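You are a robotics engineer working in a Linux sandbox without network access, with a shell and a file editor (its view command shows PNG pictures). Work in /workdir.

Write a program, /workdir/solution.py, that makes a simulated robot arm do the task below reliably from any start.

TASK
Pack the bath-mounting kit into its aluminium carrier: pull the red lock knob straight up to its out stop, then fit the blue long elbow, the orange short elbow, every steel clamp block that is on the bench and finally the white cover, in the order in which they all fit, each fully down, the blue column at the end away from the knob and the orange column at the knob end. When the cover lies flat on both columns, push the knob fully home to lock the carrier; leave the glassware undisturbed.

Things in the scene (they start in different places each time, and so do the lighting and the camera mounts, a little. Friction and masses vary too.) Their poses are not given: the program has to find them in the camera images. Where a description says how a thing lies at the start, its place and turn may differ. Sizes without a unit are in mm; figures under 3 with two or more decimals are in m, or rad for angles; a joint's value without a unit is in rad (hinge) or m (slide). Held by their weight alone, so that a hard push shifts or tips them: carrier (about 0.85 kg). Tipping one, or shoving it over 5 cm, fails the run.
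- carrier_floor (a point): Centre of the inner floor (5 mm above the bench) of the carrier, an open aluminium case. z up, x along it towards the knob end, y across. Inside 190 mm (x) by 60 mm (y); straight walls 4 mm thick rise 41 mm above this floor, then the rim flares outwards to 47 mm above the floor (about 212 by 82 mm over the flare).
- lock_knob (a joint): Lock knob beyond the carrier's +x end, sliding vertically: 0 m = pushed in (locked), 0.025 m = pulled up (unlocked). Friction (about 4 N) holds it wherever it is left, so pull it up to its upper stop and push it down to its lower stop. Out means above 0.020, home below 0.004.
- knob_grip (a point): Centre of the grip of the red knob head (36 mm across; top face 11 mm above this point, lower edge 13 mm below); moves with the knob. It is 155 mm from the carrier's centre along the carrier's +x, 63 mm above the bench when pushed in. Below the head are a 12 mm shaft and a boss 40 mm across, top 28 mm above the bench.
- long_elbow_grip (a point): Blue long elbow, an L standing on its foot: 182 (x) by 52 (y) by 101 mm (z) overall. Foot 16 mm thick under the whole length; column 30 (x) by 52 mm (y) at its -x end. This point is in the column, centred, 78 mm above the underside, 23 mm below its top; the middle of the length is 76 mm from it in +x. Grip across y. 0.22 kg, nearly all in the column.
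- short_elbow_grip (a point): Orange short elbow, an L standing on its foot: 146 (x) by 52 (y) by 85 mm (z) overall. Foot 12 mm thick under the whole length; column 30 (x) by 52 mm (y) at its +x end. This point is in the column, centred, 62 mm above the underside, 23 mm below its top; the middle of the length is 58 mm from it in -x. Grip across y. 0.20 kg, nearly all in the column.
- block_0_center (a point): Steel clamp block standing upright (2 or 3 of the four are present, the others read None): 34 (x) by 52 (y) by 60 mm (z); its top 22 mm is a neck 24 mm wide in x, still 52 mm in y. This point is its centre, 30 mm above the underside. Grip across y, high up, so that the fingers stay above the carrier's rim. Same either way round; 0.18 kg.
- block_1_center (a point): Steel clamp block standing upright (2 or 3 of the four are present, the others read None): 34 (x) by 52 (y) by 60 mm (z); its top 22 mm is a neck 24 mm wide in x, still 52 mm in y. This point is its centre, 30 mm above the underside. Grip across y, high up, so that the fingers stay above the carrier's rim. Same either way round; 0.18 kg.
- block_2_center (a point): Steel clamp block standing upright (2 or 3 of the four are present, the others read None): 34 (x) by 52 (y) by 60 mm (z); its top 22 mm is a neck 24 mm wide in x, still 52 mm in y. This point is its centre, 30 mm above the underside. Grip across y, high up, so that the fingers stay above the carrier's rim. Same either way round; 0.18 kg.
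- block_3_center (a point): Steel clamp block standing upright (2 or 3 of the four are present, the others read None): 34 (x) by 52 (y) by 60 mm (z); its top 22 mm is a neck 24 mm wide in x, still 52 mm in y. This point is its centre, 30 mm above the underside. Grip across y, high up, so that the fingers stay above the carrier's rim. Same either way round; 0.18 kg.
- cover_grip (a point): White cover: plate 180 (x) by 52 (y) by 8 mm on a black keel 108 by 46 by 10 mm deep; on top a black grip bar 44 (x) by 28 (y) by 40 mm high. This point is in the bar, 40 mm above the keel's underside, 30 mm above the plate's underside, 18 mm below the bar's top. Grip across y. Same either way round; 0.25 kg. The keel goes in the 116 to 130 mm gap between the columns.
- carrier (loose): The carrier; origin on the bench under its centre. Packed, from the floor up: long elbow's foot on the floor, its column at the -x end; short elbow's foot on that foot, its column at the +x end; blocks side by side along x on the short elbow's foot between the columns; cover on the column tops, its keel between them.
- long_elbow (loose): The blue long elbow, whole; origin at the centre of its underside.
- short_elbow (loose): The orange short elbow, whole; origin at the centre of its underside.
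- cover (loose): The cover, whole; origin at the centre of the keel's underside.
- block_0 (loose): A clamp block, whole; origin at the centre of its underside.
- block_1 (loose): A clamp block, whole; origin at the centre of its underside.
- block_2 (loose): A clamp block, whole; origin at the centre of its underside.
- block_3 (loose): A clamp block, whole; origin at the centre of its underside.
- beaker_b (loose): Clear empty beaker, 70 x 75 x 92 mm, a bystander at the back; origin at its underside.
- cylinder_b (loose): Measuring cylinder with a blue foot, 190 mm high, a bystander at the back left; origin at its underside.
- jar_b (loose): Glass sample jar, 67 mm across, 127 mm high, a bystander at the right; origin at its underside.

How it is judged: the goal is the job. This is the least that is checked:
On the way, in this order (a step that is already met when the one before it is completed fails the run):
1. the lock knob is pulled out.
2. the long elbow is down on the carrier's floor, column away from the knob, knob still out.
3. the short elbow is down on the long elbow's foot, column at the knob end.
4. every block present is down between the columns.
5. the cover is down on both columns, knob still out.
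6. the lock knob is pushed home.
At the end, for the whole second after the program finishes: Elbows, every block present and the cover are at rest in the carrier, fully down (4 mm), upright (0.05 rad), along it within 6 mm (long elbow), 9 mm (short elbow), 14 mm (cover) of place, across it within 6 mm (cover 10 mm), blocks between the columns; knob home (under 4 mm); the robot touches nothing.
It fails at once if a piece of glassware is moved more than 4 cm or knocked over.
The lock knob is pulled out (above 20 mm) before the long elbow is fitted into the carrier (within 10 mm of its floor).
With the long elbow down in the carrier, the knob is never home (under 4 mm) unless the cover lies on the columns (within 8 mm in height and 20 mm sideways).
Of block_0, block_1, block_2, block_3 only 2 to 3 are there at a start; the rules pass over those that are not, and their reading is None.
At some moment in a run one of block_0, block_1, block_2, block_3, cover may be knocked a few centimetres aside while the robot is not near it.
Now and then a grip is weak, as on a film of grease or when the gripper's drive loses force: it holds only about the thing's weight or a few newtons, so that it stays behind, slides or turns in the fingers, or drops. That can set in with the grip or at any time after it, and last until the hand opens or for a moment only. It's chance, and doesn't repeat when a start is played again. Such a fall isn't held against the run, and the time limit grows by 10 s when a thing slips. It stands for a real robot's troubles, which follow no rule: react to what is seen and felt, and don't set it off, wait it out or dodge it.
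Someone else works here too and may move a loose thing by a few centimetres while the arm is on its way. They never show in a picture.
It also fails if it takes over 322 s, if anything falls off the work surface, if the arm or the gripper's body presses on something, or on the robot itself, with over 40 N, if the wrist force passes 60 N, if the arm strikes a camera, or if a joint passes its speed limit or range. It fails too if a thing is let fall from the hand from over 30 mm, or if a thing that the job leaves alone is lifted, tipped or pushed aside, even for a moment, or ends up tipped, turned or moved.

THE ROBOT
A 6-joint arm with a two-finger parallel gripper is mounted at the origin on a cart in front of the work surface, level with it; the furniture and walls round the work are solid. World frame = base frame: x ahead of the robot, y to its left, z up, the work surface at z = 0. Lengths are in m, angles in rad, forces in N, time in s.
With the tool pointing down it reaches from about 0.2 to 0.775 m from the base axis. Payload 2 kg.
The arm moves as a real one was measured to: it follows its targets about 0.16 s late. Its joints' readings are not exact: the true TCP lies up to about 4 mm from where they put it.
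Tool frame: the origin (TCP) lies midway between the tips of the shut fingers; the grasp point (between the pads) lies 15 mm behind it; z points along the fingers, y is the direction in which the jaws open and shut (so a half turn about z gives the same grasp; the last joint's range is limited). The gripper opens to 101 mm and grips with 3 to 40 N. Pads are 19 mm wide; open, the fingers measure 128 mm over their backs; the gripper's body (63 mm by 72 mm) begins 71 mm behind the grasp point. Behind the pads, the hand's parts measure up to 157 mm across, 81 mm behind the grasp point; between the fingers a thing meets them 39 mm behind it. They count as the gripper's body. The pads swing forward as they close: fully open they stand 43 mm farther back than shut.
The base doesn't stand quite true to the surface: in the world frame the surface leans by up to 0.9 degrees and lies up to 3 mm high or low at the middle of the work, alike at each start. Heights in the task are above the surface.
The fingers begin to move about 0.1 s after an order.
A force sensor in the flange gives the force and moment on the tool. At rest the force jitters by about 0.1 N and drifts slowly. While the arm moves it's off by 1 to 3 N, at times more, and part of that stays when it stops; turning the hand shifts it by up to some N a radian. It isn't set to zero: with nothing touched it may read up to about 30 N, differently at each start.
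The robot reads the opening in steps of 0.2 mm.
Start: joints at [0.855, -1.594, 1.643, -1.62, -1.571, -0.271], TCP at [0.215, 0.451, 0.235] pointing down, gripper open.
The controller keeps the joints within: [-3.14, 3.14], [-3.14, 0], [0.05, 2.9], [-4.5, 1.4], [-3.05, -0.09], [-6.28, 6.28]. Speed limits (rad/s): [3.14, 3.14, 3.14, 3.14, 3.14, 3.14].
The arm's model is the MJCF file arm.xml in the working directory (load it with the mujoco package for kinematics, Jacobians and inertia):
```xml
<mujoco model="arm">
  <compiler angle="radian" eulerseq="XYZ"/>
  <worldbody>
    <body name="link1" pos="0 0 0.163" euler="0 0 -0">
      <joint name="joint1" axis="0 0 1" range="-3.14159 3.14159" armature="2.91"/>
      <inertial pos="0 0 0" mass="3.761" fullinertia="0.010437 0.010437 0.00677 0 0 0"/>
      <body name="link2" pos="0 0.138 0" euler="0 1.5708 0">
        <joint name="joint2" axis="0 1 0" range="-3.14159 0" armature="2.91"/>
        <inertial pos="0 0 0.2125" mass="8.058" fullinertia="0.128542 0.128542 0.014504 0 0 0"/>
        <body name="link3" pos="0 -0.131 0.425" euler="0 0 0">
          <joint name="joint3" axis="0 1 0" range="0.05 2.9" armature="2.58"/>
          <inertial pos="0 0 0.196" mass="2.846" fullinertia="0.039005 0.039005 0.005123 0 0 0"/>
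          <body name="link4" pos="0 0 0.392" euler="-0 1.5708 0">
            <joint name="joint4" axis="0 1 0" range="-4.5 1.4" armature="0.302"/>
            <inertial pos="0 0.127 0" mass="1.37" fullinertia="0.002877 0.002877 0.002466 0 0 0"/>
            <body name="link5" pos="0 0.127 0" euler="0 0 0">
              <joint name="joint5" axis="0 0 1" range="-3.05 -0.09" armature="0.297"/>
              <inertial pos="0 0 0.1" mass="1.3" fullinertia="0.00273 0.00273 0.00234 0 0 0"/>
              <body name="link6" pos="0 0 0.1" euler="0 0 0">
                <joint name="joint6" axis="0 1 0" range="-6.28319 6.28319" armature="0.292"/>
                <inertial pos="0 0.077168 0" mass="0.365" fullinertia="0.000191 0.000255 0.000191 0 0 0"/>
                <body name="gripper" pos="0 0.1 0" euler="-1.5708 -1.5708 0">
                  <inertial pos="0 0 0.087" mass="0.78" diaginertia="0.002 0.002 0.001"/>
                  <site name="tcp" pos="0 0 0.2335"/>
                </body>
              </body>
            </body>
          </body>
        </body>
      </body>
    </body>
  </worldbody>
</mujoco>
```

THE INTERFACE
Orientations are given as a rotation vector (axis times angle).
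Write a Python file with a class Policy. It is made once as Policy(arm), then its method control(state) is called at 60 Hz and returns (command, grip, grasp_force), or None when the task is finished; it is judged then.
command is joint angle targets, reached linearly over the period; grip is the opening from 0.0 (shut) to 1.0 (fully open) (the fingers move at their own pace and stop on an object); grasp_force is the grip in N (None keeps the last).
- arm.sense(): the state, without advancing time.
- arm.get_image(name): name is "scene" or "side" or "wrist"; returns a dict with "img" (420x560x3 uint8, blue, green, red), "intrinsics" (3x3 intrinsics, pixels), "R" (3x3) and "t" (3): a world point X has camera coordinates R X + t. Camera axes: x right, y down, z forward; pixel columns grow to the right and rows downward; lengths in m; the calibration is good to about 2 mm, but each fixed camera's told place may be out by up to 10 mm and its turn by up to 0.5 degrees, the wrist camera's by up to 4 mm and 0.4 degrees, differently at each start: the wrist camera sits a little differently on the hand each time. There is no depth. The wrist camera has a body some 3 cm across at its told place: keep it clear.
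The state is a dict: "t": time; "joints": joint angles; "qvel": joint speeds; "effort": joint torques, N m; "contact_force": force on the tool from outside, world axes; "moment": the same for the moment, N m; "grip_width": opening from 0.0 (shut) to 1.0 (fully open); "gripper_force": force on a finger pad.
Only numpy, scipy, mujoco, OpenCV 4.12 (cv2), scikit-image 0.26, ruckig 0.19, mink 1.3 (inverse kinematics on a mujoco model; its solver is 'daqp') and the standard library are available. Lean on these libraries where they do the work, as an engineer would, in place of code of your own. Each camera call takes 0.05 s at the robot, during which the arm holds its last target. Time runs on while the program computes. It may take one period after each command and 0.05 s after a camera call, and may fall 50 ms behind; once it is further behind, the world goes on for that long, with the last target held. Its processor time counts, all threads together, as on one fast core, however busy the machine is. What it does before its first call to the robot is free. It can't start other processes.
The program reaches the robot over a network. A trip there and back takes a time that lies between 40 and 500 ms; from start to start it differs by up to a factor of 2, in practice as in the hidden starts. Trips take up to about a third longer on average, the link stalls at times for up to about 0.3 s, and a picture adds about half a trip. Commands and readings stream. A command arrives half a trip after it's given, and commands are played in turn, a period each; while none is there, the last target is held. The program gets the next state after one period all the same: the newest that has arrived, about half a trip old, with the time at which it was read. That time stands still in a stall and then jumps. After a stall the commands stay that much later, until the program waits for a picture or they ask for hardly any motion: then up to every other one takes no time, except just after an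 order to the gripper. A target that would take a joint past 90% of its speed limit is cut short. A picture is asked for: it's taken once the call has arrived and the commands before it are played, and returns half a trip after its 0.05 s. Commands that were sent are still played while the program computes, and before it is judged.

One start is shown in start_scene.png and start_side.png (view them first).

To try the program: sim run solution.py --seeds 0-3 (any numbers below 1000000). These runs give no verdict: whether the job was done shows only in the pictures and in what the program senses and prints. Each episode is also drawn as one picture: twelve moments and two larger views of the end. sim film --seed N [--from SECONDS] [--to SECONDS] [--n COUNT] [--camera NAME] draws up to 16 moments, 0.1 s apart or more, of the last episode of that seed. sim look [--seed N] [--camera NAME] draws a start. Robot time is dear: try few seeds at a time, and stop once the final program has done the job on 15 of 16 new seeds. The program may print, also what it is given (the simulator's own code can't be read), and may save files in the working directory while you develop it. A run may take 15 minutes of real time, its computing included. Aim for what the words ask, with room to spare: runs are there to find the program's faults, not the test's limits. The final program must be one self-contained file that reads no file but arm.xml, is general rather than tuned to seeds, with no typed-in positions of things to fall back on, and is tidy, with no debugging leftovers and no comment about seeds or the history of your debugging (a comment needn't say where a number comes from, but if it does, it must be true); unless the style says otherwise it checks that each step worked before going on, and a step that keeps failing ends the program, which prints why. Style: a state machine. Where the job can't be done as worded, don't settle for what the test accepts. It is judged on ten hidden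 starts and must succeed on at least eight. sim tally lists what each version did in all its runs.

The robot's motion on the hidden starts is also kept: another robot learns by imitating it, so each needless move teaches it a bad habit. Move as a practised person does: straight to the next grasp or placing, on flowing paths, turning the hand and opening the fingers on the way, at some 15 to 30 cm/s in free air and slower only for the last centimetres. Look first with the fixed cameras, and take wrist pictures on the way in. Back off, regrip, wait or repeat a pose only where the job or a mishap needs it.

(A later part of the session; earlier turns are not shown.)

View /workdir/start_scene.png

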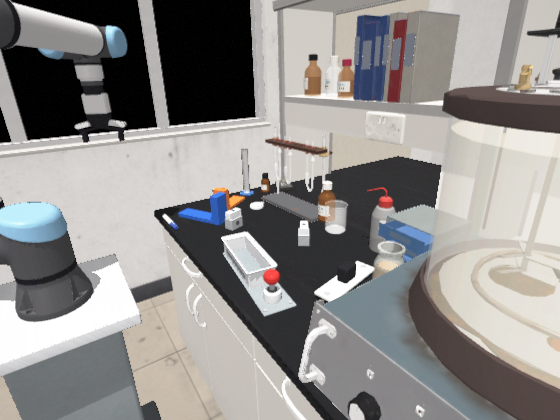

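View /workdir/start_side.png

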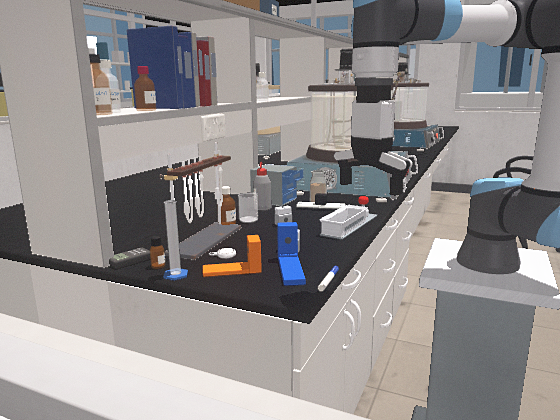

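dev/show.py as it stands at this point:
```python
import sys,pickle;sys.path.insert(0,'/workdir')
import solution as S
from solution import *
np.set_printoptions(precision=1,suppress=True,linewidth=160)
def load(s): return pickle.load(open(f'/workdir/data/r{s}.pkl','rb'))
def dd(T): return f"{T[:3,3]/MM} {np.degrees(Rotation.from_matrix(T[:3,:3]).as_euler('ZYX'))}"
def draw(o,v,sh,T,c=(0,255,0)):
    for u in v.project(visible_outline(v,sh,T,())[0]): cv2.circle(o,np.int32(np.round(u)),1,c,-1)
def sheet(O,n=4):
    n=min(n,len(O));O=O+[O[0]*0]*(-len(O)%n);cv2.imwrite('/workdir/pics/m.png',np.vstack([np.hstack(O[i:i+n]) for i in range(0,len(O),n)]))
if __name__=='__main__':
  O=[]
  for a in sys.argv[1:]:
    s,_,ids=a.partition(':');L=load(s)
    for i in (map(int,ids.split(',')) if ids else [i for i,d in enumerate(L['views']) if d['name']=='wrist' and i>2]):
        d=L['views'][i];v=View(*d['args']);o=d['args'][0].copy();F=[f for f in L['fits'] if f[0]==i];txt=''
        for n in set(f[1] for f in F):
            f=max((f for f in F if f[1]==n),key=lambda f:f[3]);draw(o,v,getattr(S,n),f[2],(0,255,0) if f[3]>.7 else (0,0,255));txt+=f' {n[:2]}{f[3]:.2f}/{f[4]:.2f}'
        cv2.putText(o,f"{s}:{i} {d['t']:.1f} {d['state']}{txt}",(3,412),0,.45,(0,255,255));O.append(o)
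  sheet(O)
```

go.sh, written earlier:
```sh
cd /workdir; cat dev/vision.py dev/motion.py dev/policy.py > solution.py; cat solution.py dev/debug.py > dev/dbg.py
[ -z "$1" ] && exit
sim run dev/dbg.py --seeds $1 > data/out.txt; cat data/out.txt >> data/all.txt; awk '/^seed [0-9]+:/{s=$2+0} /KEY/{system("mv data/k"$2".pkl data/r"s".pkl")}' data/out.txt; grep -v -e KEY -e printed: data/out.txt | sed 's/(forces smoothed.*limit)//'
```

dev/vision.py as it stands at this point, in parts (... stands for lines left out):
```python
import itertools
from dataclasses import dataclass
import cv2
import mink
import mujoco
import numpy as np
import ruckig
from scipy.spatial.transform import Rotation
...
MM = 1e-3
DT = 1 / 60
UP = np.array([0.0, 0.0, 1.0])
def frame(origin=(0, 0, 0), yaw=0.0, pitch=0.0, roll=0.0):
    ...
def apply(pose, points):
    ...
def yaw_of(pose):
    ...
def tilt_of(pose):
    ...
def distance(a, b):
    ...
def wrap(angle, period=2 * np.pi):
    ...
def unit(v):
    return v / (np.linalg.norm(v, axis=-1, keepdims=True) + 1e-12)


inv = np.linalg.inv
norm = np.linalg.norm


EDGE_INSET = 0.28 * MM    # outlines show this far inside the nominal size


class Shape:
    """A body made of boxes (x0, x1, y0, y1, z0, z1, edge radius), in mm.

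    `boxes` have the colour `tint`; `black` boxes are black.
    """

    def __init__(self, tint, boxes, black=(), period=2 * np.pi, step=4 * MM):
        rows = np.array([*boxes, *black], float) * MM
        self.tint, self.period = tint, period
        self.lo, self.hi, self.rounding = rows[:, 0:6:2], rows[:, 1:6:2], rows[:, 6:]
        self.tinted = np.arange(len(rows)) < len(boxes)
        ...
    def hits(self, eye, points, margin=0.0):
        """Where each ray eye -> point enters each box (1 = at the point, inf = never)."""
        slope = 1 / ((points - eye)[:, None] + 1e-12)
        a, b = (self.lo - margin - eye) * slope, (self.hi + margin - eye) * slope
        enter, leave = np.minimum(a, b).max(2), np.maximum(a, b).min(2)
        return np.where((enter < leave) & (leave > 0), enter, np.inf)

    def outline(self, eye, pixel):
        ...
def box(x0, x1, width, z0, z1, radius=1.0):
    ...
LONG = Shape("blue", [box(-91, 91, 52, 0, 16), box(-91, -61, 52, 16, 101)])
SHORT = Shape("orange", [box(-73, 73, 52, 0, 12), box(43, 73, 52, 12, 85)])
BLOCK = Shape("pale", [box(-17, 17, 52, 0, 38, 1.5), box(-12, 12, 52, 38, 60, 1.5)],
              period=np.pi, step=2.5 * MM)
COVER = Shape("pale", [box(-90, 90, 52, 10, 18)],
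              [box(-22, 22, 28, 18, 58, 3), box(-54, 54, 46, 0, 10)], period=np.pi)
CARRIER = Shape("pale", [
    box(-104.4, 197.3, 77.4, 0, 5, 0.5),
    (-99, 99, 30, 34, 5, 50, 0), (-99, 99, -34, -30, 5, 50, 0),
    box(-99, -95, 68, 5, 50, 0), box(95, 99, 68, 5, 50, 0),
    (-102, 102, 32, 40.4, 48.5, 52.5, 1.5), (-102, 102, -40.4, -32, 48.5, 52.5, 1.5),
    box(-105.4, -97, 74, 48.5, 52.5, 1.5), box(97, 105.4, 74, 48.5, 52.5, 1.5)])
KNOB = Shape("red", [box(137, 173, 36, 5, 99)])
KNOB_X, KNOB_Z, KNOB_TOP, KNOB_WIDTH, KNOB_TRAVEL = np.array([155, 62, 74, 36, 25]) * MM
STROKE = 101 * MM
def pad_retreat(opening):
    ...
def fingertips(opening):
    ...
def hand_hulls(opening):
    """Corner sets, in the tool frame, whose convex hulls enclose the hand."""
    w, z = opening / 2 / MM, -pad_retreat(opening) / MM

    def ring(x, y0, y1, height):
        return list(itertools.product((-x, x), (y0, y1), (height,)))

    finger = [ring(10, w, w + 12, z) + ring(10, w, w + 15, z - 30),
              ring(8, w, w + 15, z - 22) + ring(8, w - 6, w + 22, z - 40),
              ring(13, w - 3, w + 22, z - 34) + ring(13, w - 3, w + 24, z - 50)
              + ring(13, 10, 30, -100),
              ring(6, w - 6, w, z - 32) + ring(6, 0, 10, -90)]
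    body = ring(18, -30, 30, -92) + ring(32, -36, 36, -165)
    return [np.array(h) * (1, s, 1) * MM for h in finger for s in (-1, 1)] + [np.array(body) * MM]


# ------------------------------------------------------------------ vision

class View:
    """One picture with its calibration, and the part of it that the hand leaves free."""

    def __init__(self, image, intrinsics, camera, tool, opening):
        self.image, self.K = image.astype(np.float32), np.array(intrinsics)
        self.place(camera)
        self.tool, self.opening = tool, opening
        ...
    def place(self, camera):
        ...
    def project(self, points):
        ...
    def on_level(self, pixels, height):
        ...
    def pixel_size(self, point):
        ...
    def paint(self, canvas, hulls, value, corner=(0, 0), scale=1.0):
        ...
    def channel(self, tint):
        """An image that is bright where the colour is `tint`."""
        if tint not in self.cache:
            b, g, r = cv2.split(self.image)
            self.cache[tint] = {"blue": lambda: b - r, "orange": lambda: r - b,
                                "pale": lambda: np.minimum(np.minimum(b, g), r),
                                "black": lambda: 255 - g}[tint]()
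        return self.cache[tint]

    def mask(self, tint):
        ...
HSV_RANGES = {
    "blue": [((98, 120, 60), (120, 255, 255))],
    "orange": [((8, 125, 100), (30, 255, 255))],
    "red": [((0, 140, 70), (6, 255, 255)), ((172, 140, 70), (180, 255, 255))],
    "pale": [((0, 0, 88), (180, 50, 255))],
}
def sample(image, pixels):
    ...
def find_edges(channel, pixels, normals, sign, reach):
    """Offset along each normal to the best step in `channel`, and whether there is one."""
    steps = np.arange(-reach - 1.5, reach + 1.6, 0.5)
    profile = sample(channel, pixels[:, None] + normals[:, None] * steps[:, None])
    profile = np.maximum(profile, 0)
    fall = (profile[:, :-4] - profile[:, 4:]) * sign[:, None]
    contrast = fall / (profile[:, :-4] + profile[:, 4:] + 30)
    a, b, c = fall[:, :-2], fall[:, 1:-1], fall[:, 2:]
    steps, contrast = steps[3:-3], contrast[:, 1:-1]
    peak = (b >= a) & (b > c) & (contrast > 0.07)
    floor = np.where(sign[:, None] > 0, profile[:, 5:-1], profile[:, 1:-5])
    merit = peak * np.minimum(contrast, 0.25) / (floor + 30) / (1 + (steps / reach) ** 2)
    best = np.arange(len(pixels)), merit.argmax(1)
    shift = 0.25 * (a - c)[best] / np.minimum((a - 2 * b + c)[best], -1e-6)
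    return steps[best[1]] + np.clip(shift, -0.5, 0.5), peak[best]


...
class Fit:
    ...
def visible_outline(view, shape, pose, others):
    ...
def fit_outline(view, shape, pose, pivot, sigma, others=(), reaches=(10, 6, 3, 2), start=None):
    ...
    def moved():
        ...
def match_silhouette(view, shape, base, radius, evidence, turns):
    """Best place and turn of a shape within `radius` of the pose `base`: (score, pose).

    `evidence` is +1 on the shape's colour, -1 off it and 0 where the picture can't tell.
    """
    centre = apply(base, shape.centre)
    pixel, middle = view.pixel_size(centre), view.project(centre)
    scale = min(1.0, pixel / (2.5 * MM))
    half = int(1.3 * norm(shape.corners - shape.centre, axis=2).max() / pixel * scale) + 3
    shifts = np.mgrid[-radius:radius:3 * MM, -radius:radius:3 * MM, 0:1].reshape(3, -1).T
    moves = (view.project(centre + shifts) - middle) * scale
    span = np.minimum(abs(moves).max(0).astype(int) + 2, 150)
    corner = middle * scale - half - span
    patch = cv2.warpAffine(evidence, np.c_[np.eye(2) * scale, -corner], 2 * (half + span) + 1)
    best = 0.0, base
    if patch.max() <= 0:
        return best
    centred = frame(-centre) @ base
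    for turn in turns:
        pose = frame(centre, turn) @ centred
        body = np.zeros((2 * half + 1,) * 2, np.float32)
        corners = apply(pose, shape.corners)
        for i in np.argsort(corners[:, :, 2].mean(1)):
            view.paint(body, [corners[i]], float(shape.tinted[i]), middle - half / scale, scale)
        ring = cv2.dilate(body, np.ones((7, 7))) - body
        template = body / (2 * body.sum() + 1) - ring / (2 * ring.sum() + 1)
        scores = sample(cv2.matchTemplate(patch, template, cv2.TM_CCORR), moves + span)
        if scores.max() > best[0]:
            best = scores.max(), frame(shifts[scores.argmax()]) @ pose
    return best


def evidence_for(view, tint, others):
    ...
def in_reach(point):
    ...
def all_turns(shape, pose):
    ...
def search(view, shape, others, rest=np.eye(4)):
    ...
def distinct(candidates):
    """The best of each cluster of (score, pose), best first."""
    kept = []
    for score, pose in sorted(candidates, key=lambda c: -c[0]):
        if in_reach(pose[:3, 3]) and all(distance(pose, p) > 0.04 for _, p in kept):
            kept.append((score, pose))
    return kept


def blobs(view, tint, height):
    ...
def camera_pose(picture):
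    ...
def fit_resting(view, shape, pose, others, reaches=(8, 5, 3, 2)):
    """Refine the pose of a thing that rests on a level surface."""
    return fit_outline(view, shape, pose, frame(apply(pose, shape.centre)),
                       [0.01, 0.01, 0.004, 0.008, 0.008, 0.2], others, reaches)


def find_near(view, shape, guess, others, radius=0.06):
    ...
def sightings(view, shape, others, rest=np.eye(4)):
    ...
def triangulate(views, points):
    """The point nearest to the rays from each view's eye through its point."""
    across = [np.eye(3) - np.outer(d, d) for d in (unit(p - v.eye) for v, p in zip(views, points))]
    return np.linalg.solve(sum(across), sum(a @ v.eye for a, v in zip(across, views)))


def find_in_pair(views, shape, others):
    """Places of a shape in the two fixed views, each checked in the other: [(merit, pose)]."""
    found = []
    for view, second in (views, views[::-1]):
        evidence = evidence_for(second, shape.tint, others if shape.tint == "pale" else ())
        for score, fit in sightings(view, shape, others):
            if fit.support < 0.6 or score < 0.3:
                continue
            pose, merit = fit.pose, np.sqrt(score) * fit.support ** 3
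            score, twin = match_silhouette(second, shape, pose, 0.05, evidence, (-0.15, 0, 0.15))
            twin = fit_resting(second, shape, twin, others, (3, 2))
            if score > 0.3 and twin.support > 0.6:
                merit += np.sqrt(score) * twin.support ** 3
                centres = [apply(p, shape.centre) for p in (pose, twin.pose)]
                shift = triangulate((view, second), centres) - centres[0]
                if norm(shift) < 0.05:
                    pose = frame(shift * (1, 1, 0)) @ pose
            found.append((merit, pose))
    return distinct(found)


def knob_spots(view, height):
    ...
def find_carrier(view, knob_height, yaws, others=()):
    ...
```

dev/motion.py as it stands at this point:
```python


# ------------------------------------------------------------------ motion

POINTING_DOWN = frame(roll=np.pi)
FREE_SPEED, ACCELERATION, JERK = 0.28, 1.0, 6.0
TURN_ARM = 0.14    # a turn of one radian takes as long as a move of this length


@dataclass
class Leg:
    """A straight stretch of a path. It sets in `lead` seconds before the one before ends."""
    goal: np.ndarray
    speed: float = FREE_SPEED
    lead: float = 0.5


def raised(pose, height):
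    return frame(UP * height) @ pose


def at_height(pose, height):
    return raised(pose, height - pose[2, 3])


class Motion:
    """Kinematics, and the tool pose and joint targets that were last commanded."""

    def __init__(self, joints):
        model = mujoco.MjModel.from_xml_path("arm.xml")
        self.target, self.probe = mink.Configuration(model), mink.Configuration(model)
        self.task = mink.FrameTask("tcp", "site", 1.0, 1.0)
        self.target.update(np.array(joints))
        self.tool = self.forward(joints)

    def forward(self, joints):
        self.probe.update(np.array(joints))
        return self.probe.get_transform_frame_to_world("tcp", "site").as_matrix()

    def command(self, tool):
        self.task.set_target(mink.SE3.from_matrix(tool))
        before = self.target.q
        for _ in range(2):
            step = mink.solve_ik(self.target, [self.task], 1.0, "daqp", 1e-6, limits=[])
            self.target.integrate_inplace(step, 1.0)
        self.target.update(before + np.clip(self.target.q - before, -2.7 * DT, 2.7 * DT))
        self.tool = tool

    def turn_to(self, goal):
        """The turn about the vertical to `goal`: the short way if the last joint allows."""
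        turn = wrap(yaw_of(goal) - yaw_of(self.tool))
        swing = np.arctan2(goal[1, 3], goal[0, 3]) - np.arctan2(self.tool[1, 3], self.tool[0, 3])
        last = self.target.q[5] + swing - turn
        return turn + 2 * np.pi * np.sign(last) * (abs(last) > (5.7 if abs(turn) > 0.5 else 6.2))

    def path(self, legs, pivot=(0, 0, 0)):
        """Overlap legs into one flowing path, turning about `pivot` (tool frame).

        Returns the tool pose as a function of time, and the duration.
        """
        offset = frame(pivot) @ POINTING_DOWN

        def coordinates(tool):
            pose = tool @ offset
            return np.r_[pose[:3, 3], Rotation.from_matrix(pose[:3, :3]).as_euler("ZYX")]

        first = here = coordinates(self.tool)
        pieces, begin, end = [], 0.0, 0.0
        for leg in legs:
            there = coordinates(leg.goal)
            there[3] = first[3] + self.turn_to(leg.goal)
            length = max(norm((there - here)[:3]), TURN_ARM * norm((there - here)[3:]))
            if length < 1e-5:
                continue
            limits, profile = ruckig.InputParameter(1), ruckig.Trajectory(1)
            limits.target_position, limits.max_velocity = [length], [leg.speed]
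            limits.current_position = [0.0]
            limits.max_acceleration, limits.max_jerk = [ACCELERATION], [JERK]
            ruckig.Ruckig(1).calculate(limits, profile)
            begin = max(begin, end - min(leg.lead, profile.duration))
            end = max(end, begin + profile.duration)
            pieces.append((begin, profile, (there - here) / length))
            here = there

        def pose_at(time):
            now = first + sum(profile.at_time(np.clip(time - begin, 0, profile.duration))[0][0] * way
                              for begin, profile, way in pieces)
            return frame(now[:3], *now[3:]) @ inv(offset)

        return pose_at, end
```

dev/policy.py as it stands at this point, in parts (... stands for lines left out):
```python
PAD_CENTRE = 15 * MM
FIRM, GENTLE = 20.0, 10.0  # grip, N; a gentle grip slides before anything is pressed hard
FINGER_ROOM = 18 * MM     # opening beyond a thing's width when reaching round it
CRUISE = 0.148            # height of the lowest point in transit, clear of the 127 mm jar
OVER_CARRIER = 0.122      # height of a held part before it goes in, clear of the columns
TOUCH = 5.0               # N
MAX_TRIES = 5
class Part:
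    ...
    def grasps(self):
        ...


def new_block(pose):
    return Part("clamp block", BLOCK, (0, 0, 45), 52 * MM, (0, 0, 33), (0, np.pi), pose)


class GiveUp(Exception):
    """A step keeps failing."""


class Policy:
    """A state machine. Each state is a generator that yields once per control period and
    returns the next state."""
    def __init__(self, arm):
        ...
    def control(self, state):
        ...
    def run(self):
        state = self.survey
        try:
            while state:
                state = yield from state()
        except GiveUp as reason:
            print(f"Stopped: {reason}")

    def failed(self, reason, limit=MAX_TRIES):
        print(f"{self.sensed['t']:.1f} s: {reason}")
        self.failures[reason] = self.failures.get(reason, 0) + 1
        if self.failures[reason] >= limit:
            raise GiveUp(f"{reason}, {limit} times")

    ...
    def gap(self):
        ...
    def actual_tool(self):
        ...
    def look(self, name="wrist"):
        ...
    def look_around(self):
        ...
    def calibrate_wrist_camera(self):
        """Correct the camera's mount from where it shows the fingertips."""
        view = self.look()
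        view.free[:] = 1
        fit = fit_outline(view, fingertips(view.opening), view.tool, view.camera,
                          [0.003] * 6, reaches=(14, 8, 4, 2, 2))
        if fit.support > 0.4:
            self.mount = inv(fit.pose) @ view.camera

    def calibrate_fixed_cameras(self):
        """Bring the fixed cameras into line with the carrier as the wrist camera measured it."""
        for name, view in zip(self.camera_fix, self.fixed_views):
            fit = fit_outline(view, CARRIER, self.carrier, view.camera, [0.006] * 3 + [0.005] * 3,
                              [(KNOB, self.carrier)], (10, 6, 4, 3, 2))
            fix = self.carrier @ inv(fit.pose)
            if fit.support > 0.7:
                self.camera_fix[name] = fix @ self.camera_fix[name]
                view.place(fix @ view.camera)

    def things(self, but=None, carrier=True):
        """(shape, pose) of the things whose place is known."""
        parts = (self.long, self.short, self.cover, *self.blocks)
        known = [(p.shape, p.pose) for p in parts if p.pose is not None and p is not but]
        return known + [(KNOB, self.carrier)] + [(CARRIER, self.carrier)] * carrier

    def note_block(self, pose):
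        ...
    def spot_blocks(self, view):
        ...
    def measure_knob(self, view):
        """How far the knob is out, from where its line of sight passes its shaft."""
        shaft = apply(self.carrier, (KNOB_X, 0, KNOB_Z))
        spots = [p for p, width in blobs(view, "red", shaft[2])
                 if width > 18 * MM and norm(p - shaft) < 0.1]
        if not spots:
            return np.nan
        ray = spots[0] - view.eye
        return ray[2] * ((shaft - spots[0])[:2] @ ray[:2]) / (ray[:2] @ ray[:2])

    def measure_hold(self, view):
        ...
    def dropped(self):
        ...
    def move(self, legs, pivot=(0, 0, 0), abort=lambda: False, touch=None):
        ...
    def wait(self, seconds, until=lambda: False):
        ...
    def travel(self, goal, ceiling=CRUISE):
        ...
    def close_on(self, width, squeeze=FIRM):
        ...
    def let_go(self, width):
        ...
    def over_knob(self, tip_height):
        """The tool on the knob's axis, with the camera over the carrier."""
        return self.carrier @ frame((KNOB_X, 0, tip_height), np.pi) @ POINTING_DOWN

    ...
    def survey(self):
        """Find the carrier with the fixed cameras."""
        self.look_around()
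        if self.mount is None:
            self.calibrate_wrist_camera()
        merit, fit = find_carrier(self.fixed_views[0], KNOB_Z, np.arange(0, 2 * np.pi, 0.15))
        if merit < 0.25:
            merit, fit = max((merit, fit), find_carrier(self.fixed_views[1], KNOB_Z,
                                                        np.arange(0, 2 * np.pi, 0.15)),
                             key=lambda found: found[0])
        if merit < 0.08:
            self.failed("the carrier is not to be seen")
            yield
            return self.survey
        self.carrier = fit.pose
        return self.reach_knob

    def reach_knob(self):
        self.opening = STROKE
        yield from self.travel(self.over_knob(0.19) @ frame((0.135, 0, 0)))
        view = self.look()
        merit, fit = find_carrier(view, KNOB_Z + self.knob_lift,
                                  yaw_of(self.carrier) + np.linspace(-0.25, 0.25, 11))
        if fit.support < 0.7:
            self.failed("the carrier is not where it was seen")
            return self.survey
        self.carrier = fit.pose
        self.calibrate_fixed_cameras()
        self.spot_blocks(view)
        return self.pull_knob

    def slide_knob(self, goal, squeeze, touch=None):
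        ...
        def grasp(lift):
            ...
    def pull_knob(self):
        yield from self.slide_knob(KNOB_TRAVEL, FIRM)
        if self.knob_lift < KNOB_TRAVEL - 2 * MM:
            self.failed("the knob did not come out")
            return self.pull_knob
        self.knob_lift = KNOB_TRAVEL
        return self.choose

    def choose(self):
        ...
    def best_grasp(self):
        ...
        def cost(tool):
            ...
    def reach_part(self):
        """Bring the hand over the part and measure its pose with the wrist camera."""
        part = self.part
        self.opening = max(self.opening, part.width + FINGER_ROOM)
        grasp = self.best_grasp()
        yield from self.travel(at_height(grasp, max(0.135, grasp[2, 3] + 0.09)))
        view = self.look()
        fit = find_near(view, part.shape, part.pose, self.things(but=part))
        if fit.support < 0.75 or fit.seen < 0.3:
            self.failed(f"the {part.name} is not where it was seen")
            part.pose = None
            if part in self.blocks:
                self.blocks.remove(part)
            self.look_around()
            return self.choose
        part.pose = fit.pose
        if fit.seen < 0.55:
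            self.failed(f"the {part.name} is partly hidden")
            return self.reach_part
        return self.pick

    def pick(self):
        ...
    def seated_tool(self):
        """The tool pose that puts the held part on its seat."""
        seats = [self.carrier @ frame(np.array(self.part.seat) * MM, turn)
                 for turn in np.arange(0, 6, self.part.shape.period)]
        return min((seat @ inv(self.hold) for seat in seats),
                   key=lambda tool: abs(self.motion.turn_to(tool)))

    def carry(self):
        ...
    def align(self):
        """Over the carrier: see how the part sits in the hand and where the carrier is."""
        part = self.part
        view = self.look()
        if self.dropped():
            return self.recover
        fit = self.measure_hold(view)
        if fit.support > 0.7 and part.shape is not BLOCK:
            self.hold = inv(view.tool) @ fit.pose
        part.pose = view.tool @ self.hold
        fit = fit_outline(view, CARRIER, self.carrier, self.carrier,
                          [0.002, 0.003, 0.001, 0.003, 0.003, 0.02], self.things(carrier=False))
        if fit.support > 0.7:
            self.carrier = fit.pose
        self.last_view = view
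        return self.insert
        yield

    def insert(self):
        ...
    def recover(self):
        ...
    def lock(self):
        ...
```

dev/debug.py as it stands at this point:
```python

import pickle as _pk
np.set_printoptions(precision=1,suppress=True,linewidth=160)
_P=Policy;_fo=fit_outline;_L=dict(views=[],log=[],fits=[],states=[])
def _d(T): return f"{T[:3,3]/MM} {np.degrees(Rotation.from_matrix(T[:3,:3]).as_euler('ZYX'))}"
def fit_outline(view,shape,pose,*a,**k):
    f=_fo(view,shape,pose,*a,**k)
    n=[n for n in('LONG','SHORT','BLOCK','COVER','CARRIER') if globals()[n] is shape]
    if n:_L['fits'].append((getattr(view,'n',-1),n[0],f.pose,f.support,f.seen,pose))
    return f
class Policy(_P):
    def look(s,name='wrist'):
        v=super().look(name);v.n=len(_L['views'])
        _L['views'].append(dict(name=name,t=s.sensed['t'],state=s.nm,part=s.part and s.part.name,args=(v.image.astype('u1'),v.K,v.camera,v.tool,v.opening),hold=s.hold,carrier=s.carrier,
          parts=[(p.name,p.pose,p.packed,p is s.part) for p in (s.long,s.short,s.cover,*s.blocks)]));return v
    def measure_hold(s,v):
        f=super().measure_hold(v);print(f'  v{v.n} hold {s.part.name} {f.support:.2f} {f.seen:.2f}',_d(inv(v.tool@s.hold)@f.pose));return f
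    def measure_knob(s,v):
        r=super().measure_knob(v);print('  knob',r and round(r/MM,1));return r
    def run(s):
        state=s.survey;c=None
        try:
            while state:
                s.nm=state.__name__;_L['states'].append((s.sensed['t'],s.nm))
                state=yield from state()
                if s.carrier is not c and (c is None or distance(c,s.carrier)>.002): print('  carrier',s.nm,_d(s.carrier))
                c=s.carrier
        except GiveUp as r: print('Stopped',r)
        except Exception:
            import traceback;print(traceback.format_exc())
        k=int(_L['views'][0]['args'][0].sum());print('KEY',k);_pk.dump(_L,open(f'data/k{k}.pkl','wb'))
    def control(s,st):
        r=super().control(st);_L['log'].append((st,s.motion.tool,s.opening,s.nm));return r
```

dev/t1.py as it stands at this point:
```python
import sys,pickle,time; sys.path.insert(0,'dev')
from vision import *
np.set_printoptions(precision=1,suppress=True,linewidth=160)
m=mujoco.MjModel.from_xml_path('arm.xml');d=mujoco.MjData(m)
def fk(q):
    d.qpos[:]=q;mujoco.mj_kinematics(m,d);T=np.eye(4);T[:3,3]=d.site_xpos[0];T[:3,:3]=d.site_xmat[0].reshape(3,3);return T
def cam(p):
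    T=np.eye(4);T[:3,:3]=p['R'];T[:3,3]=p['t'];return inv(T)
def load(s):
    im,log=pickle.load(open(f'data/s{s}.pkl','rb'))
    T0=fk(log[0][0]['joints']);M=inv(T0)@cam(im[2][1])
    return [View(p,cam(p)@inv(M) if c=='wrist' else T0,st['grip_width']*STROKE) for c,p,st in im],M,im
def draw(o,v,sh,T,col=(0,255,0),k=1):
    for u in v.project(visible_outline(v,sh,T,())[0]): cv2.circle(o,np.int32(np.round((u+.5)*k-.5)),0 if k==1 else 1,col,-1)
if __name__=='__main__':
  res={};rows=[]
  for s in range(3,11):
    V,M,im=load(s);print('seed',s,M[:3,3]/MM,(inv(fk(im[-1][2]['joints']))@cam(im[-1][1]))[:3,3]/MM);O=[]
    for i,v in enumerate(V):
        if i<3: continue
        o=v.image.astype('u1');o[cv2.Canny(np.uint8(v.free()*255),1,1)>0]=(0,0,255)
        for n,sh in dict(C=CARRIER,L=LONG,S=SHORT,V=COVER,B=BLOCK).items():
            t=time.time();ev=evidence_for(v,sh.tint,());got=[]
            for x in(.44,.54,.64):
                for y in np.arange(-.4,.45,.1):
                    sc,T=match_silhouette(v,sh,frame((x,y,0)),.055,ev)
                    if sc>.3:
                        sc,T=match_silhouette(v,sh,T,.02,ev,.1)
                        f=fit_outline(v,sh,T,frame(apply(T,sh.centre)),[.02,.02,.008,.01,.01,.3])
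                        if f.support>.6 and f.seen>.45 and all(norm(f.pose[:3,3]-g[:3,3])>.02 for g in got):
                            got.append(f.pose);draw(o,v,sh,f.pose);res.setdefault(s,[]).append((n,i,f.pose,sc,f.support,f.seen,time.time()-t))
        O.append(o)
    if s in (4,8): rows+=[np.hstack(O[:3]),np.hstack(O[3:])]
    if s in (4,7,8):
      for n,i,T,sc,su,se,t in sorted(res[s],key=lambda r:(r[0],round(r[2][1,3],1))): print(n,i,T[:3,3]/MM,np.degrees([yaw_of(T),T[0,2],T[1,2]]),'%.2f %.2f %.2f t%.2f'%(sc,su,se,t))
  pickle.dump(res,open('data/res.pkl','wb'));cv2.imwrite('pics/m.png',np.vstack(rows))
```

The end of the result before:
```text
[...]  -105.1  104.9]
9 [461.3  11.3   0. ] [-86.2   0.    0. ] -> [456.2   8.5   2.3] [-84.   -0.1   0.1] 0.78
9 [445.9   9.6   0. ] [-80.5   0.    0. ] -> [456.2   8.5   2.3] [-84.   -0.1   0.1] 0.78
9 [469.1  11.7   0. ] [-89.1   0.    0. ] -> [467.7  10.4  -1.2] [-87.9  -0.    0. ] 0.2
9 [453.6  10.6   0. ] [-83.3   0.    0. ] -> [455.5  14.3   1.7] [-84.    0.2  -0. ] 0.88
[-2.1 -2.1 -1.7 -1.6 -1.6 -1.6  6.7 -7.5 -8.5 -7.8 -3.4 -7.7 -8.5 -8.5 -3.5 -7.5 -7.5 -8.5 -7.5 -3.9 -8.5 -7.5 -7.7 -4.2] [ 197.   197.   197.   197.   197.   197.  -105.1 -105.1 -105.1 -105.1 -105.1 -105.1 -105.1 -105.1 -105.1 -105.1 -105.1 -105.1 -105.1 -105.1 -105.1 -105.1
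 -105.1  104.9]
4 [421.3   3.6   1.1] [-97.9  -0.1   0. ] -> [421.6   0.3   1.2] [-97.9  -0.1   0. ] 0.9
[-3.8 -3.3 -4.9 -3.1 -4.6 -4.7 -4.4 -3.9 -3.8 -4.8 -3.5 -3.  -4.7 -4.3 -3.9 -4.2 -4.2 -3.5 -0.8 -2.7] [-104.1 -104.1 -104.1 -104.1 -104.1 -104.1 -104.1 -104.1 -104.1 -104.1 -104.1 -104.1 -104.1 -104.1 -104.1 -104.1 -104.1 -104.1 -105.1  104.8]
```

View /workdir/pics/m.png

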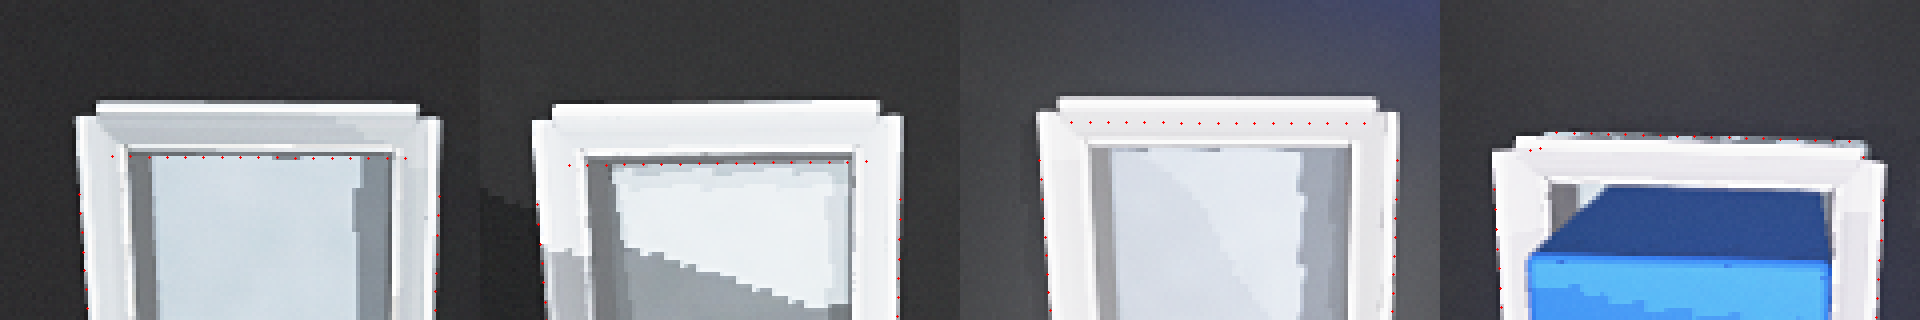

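```bash
cd /workdir; cat > dev/t10.py <<'E'
from show import *
W=[];P=[]
P0=pickle.load(open('data/car.pkl','rb'));SH={'long elbow':LONG,'short elbow':SHORT,'cover':COVER,'clamp block':BLOCK}
for s in P0:
    im,log=pickle.load(open(f'data/s{s}.pkl','rb'));T0=Motion(log[0][0]['joints']).tool;p=im[2][1];M=inv(T0)@camera_pose(p)
    v=View(p['img'],p['intrinsics'],T0@M,T0,STROKE);v.free[:]=1
    M2=inv(fit_outline(v,fingertips(STROKE),T0,v.camera,[.003]*6,reaches=(14,8,4,2,2)).pose)@v.camera
    C=raised(P0[s],.003)
    for i in (4,5,6,8):
        p=im[i][1];T=camera_pose(p)@inv(M);W.append((s,i,View(p['img'],p['intrinsics'],T@M2,T,.076),[]));P.append(C.copy())
    if s>3:
        for i,d in enumerate(load(s)['views']):
            if i==3 or (d['state']=='align' and d['part']=='clamp block'):
                v=View(*d['args']);W.append((s,100+i,v,[(SH[n],v.tool@d['hold'] if c else T) for n,T,pk,c in d['parts'] if T is not None]));P.append(C.copy())
g=np.zeros(6);N=len(W)
for it in range(12):
    J=[];r=[];tag=[]
    for j,(s,i,v,oth) in enumerate(W):
        T=P[j];p,o,sg,_=visible_outline(v,CARRIER,T,[(KNOB,T)]+oth)
        l=apply(inv(T),p)/MM;ol=o@T[:3,:3];pl=l[:,2]<6;rim=l[:,2]>47.9;end=abs(ol[:,0])>abs(ol[:,1])
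        G=np.c_[pl*end*(l[:,0]<0)*ol[:,0],pl*end*(l[:,0]>0)*ol[:,0],pl*~end*np.sign(l[:,1])*ol[:,1],rim*end*np.sign(l[:,0])*ol[:,0],rim*~end*np.sign(l[:,1])*ol[:,1],rim*ol[:,2]]
        p=p+o*(G@g)[:,None];line=o@v.R.T;gain=v.K[0,0]/((p-v.eye)@v.R[2])/norm(line[:,:2],axis=1)
        off,fd=find_edges(v.channel('pale'),v.project(p),unit(line[:,:2]),sg,8 if it<4 else 4)
        A=np.zeros((len(p),6+6*N));A[:,:6]=G;A[:,6+6*j:12+6*j]=np.c_[o,np.cross(p-T[:3,3],o)];A*=gain[:,None]
        w=fd/(1+(off/(4 if it<4 else 1.5))**2);J.append(A*w[:,None]);r.append(off*w);tag.append(np.median(abs(off[fd])) if fd.any() else 0)
        A=np.zeros((3,6+6*N));A[0,8+6*j]=1e3;A[1,9+6*j]=5e2;A[2,10+6*j]=5e2;J.append(A);r.append(np.array([(.003-T[2,3])*1e3,(T[1,2]-.01)*5e2,(-.005-T[0,2])*5e2]))
    J=np.vstack(J+[np.diag([100]*6+[50]*6*N)]);r=np.concatenate(r+[np.zeros(6+6*N)]);x=np.linalg.solve(J.T@J,J.T@r);g+=x[:6]
    for j in range(N):
        P[j][:3,3]+=x[6+6*j:9+6*j];P[j][:3,:3]=cv2.Rodrigues(x[9+6*j:12+6*j])[0]@P[j][:3,:3]
    if it%3==2:print(g/MM,np.median(tag))
for (s,i,v,_),T in zip(W,P):
    k=apply(T,[.155,0,.062]);sp=[p for p in knob_spots(v,k[2]) if norm(p-k)<.03 and v.project(p)[1]>25];h=''
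    if sp: ray=sp[0]-v.eye;h='h %.1f slope %.2f'%(ray[2]*((k-sp[0])[:2]@ray[:2])/(ray[:2]@ray[:2])/MM,norm(ray[:2])/ray[2])
    if s in(4,5,8,10) or i==103:print(s,i,dd(T),h,round(yaw_of(v.tool),1))
# bath corner
L=load(8);a,b=[View(*L['views'][i]['args']) for i in (0,1)]
cv2.imwrite('pics/m.png',cv2.resize(np.hstack([a.image[130:,200:],b.image[130:,200:]]).astype('u1'),None,fx=2,fy=2))
E
python dev/t10.py
```

```text
[ 2.2  1.6  0.3  0.1 -0.2  0.9] 0.11952544170272311
[ 2.3  1.6  0.3  0.  -0.2  0.9] 0.1173102968467302
[ 2.3  1.6  0.3  0.  -0.2  0.9] 0.11810255755229047
[ 2.3  1.6  0.3  0.  -0.2  0.9] 0.11625779346765747
4 4 [422.3   2.6   2.9] [-98.3  -0.5   0.4]  1.6
4 5 [421.1   3.3   2.6] [-98.4  -0.5   0.4] h 2.8 slope -0.43 1.6
4 6 [420.8   3.2   2.5] [-98.5  -0.5   0.4]  0.0
4 8 [422.    3.2   3. ] [-98.3  -0.5   0.3]  -1.6
4 103 [421.9   2.7   2.3] [-98.3  -0.5   0.4] h 3.2 slope -0.82 1.4
4 110 [422.2   2.    2.6] [-98.   -0.5   0.4]  1.5
4 112 [422.3   3.1   2.5] [-97.8  -0.5   0.4]  -1.7
5 4 [431.9 -26.5   2.9] [-94.4  -0.5   0.3]  1.6
5 5 [431.9 -25.5   3.2] [-94.4  -0.6   0.3] h 2.9 slope -0.46 1.6
5 6 [431.1 -26.    3. ] [-94.7  -0.6   0.3] h 0.7 slope -0.87 0.0
5 8 [431.4 -26.    2.9] [-94.3  -0.6   0.3]  -1.6
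5 103 [431.9 -26.6   2.5] [-94.3  -0.6   0.4] h 3.1 slope -0.81 1.5
5 110 [431.6 -26.1   3. ] [-94.3  -0.6   0.3]  -1.7
5 112 [431.9 -26.5   2.6] [-94.1  -0.6   0.3]  1.5
6 103 [420.1 -95.2   3.6] [-92.3  -0.6   0.3] h 2.8 slope -0.86 1.5
7 103 [471.6 -56.    3.6] [-95.3  -0.6   0.4] h 2.9 slope -0.82 1.5
8 4 [423.7 -14.2   3.5] [-83.9  -0.6   0.2]  1.6
8 5 [422.9 -13.3   3.4] [-83.9  -0.6   0.3] h 2.6 slope -0.40 1.6
8 6 [421.9 -14.5   2.6] [-84.3  -0.6   0.2] h 1.7 slope -0.81 0.0
8 8 [421.9 -13.4   3.3] [-83.9  -0.6   0.2]  -1.6
8 103 [423.4 -14.4   2.5] [-83.8  -0.6   0.3] h 2.9 slope -0.83 1.7
8 115 [423.1 -21.1   2.9] [-83.5  -0.6   0.2]  -1.5
8 117 [423.  -14.    2.9] [-83.7  -0.6   0.2]  1.7
8 121 [423.4 -18.2   2.8] [-83.5  -0.6   0.2] h 17.1 slope -0.88 1.7
9 103 [455.4  18.9   2.7] [-84.   -0.5   0.2] h 5.8 slope -0.86 1.7
10 4 [491.6  57.4   2.9] [-96.9  -0.5   0.4] h -3.5 slope -0.90 1.6
10 5 [490.5  58.2   3.2] [-96.9  -0.5   0.4] h 4.2 slope -0.12 1.6
10 6 [491.3  58.2   2. ] [-97.   -0.5   0.4] h -9.9 slope -0.55 0.0
10 8 [491.9  57.8   3. ] [-96.9  -0.5   0.4] h -2.8 slope -0.14 -1.6
10 103 [491.7  57.3   2.8] [-96.9  -0.5   0.4] h 2.0 slope -0.87 1.4
10 111 [492.7  58.1   3. ] [-96.7  -0.5   0.4]  -1.7
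10 117 [492.3  57.4   2.9] [-96.6  -0.5   0.4]  -1.7
```

```bash
cd /workdir; cat > dev/vision.py <<'E'
"""Pack the bath-mounting kit into its carrier and lock it.

Things are found by fitting box models to the camera pictures: roughly with the two fixed
cameras, then exactly with the wrist camera on the way in. A state machine does the work:

    survey > reach_knob > pull_knob > choose > ... > choose > return_to_knob > push_knob
    for each part:  choose > reach_part > pick > carry > align > insert > release

Mishaps lead through look_out, check_hold, inspect, set_down, recover and salvage.
"""
import itertools
from dataclasses import dataclass

import cv2
import mink
import mujoco
import numpy as np
import ruckig
from numpy.linalg import inv, norm
from scipy.linalg import eigvalsh
from scipy.spatial.transform import Rotation

cv2.setNumThreads(1)
MM = 1e-3
DT = 1 / 60
UP = np.array([0.0, 0.0, 1.0])


# ---------------------------------------------------------------- geometry

def frame(origin=(0, 0, 0), yaw=0.0, pitch=0.0, roll=0.0):
    pose = np.eye(4)
    if yaw or pitch or roll:
        pose[:3, :3] = Rotation.from_euler("ZYX", [yaw, pitch, roll]).as_matrix()
    pose[:3, 3] = origin
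    return pose


def apply(pose, points):
    return np.asarray(points) @ pose[:3, :3].T + pose[:3, 3]


def raised(pose, height):
    return frame(UP * height) @ pose


def at_height(pose, height):
    return raised(pose, height - pose[2, 3])


def yaw_of(pose):
    return np.arctan2(pose[1, 0], pose[0, 0])


def tilt_of(pose):
    return np.arccos(np.clip(pose[2, 2], -1, 1))


def distance(a, b):
    return norm(a[:2, 3] - b[:2, 3])


def wrap(angle):
    return (angle + np.pi) % (2 * np.pi) - np.pi


def unit(v):
    return v / (norm(v, axis=-1, keepdims=True) + 1e-12)


# ------------------------------------------------------------------ models

EDGE_INSET = 0.28 * MM    # outlines show this far inside the nominal size


class Shape:
    """A body made of boxes (x0, x1, y0, y1, z0, z1, edge radius), in mm.

    `boxes` have the colour `tint`, `black` boxes are black, and `dots` (centre, normal,
    radius) are dark discs on the faces. The body looks the same after a turn of `period`.
    """

    def __init__(self, tint, boxes, black=(), dots=(), period=2 * np.pi, step=4 * MM):
        rows = np.array([*boxes, *black], float) * MM
        self.tint, self.period = tint, period
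        self.lo, self.hi, self.rounding = rows[:, 0:6:2], rows[:, 1:6:2], rows[:, 6:]
        self.tinted = np.arange(len(rows)) < len(boxes)
        self.corners = np.array([list(itertools.product(*zip(lo, hi)))
                                 for lo, hi in zip(self.lo, self.hi)])
        self.centre = (self.lo.min(0) + self.hi.max(0)) / 2
        self.size = norm(self.corners - self.centre, axis=2).max()
        samples, axes = [], np.eye(3)
        for lo, hi, radius, tinted in zip(self.lo, self.hi, rows[:, 6], self.tinted):
            for a, sb, sc in itertools.product(range(3), (-1, 1), (-1, 1)):
                nb, nc = sb * axes[(a + 1) % 3], sc * axes[(a + 2) % 3]
                middle = (lo + hi) / 2 + (nb + nc) * ((hi - lo) / 2 - radius)
                length = hi[a] - lo[a] - 2 * radius - 2 * MM
                count = int(length / step)
                samples += [[*middle + axes[a] * length * ((i + 0.5) / count - 0.5),
                             *axes[a], *nb, *nc, radius, tinted] for i in range(count)]
        samples = np.array(samples)
        self.points, self.along, self.face_a, self.face_b = np.split(samples[:, :12], 4, 1)
        self.radius, self.edge_tinted = samples[:, 12:13], samples[:, 13] > 0
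        angles = np.linspace(0, 2 * np.pi, 12, endpoint=False)[:, None]
        self.dots = [(np.array(centre) * MM, normal, radius * MM,
                      np.cos(angles) * np.roll(normal, 1) + np.sin(angles) * np.roll(normal, 2))
                     for centre, normal, radius in dots]

    def heights(self, pose):
        return apply(pose, self.corners)[..., 2]

    def contains(self, points, margin):
        p = points[:, None]
        return ((p > self.lo - margin) & (p < self.hi + margin)).all(2).any()

    def hits(self, eye, points, margin=0.0):
        """Where each ray eye -> point enters each box (1 = at the point, inf = never)."""
        slope = 1 / ((points - eye).T[:, None] + 1e-12)
        a = (self.lo - margin - eye).T[..., None] * slope
        b = (self.hi + margin - eye).T[..., None] * slope
        enter, leave = np.minimum(a, b).max(0), np.maximum(a, b).min(0)
        return np.where((enter < leave) & (leave > 0), enter, np.inf)

    def outline(self, eye, pixel):
        """Outline points seen from `eye`, their outward normals, and +1 where the tint lies
        inside the outline, -1 where it lies outside."""
        ray = unit(self.points - eye)
        rim = (ray * self.face_a).sum(1) * (ray * self.face_b).sum(1) < 0
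        out = unit(np.cross(self.along[rim], ray[rim]))
        out *= np.sign((out * (self.face_a + self.face_b)[rim]).sum(1, keepdims=True))
        points, tinted = self.points[rim] + out * self.radius[rim], self.edge_tinted[rim]
        near, far = (self.hits(eye, points + out * pixel * k, -0.3 * self.rounding)
                     for k in (0.3, 2.5))
        either = np.minimum(near, far)
        keep = np.where(tinted, np.isinf(either[self.tinted]).all(0),
                        np.isfinite(far[self.tinted]).any(0)) & (either.min(0) > 1)
        pieces = [((points - out * EDGE_INSET)[keep], out[keep], 2.0 * tinted[keep] - 1)]
        for centre, normal, radius, spokes in self.dots:
            if unit(eye - centre) @ normal > 0.3:
                out = unit(np.cross(np.cross(normal, spokes), eye - centre))
                pieces.append((centre + radius * spokes, out, -np.ones(len(spokes))))
        return [np.concatenate(piece) for piece in zip(*pieces)]


def box(x0, x1, width, z0, z1, radius=1.0):
    return x0, x1, -width / 2, width / 2, z0, z1, radius


LONG = Shape("blue", [box(-91, 91, 52, 0, 16), box(-91, -61, 52, 14, 101)])
SHORT = Shape("orange", [box(-73, 73, 52, 0, 12), box(43, 73, 52, 10, 85)])
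BLOCK = Shape("pale", [box(-17, 17, 52, 0, 38, 1.5), box(-12, 12, 52, 36, 60, 1.5)],
              dots=[((0, 0, 60), (0, 0, 1), 6), ((17, 0, 19), (1, 0, 0), 8),
                    ((-17, 0, 19), (-1, 0, 0), 8)], period=np.pi, step=2.5 * MM)
COVER = Shape("pale", [box(-90, 90, 52, 10, 18)],
              black=[box(-22, 22, 28, 18, 58, 3), box(-54, 54, 46, 0, 10)], period=np.pi)
CARRIER = Shape("pale", [
    box(-106.7, 199, 78, 0, 5, 0.5),                                        # base plate
    (-99, 99, 30, 34, 4, 51, 0), (-99, 99, -34, -30, 4, 51, 0),             # walls
    box(-99, -95, 68, 4, 51, 0), box(95, 99, 68, 4, 51, 0),
    (-102, 102, 32, 40.2, 49.4, 53.4, 1.5), (-102, 102, -40.2, -32, 49.4, 53.4, 1.5),   # rim
    box(-105.4, -97, 74, 49.4, 53.4, 1.5), box(97, 105.4, 74, 49.4, 53.4, 1.5)])
KNOB = Shape("red", [box(137, 173, 36, 5, 100)])    # the room it takes, in or out
KNOB_X, KNOB_GRIP, KNOB_WIDTH, KNOB_TRAVEL = np.array([155, 63, 36, 25]) * MM
KNOB_Z = 65 * MM    # height of the middle of the red head as the cameras see it, pushed in

STROKE = 101 * MM


def pad_retreat(opening):
    """How far the pads stand behind their shut place, taking them to swing on 55 mm links."""
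    return 55 * MM * (0.998 - np.sqrt(1 - (0.058 + opening / (110 * MM)) ** 2))


def fingertips(opening):
    w, z = opening / 2 / MM, -pad_retreat(opening) / MM
    return Shape("black", [(-9.5, 9.5, w, w + 12, z - 12, z, 0),
                           (-9.5, 9.5, -w - 12, -w, z - 12, z, 0)], step=0.7 * MM)


def hand_hulls(opening):
    """Corner sets, in the tool frame, whose convex hulls enclose the hand, fingertips first."""
    w, z = opening / 2 / MM, -pad_retreat(opening) / MM

    def ring(x, y0, y1, height):
        return list(itertools.product((-x, x), (y0, y1), (height,)))

    finger = [ring(10, w, w + 12, z) + ring(10, w, w + 15, z - 30),
              ring(8, w, w + 15, z - 22) + ring(8, w - 6, w + 22, z - 40),
              ring(13, w - 3, w + 22, z - 34) + ring(13, w - 3, w + 24, z - 50)
              + ring(13, 10, 30, -100),
              ring(6, w - 6, w, z - 32) + ring(6, 0, 10, -90)]
    body = ring(18, -30, 30, -92) + ring(32, -36, 36, -165)
    return [np.array(h) * (1, s, 1) * MM for h in finger for s in (-1, 1)] + [np.array(body) * MM]


# ------------------------------------------------------------------ vision

HSV_RANGES = {
    "blue": [((98, 120, 60), (120, 255, 255))],
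    "orange": [((8, 125, 100), (32, 255, 255))],
    "red": [((0, 120, 70), (6, 255, 255)), ((172, 120, 70), (180, 255, 255))],
    "pale": [((0, 0, 88), (180, 50, 255))],
}


class View:
    """One picture with its calibration, and the part of it that the hand leaves free."""

    def __init__(self, image, intrinsics, camera, tool, opening):
        self.image, self.K = image, np.array(intrinsics)
        self.tool, self.opening = tool, opening
        self.place(camera)
        hand = [apply(tool, hull) for hull in hand_hulls(opening)]
        self.free = cv2.erode(self.paint(np.ones(image.shape[:2], np.float32), hand, 0),
                              np.ones((5, 5)), borderValue=0)
        self.channels, self.masks = {}, {}

    def place(self, camera):
        self.camera, self.R, self.eye = camera, camera[:3, :3].T, camera[:3, 3]

    def project(self, points):
        p = (points - self.eye) @ (self.K @ self.R).T
        return p[..., :2] / np.maximum(p[..., 2:], 0.01)

    def on_level(self, pixels, height):
        ray = np.insert(np.asarray(pixels, float), 2, 1, axis=-1) @ inv(self.K).T @ self.R
        return self.eye + ray * (height - self.eye[2]) / np.minimum(ray[..., 2:], -1e-3)

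    def pixel_size(self, point):
        return max((point - self.eye) @ self.R[2], 0.05) / self.K[0, 0]

    def paint(self, canvas, hulls, value, corner=(0, 0), scale=1.0):
        for hull in hulls:
            p = np.clip((self.project(hull) - corner) * scale, -4000, 4000)
            cv2.fillConvexPoly(canvas, cv2.convexHull(np.int32(p * 16)), value, shift=4)
        return canvas

    def channel(self, tint):
        """An image that is bright where the colour is `tint`."""
        if not self.channels:
            b, g, r = cv2.split(self.image.astype(np.float32))
            self.channels = {"blue": b - r, "orange": r - b, "black": 255 - g,
                             "pale": np.minimum(np.minimum(b, g), r)}
        return self.channels[tint]

    def mask(self, tint):
        if tint not in self.masks:
            hsv = cv2.cvtColor(self.image, cv2.COLOR_BGR2HSV)
            self.masks[tint] = sum(cv2.inRange(hsv, lo, hi) // 255 for lo, hi in HSV_RANGES[tint])
        return self.masks[tint]

    def evidence(self, tint, others):
        """+1 on the colour, -1 off it, 0 on the hand and, for pale things, on `others`."""
        hulls = [hull for shape, pose in others for hull in apply(pose, shape.corners)]
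        known = self.paint(self.free.copy(), hulls if tint == "pale" else (), 0)
        return (2 * np.float32(self.mask(tint)) - 1) * known


def camera_pose(picture):
    pose = np.eye(4)
    pose[:3, :3], pose[:3, 3] = picture["R"], picture["t"]
    return inv(pose)


def sample(image, pixels):
    grid = np.float32(pixels).reshape(len(pixels), -1, 2)
    return cv2.remap(image, grid, None, cv2.INTER_LINEAR).reshape(pixels.shape[:-1])


def find_edges(channel, pixels, normals, sign, reach):
    """Offset along each normal to the best step in `channel`, and whether there is one."""
    steps = np.arange(-reach - 1.5, reach + 1.6, 0.5)
    profile = np.maximum(sample(channel, pixels[:, None] + normals[:, None] * steps[:, None]), 0)
    fall = (profile[:, :-4] - profile[:, 4:]) * sign[:, None]
    contrast = fall / (profile[:, :-4] + profile[:, 4:] + 30)
    a, b, c = fall[:, :-2], fall[:, 1:-1], fall[:, 2:]
    steps, contrast = steps[3:-3], contrast[:, 1:-1]
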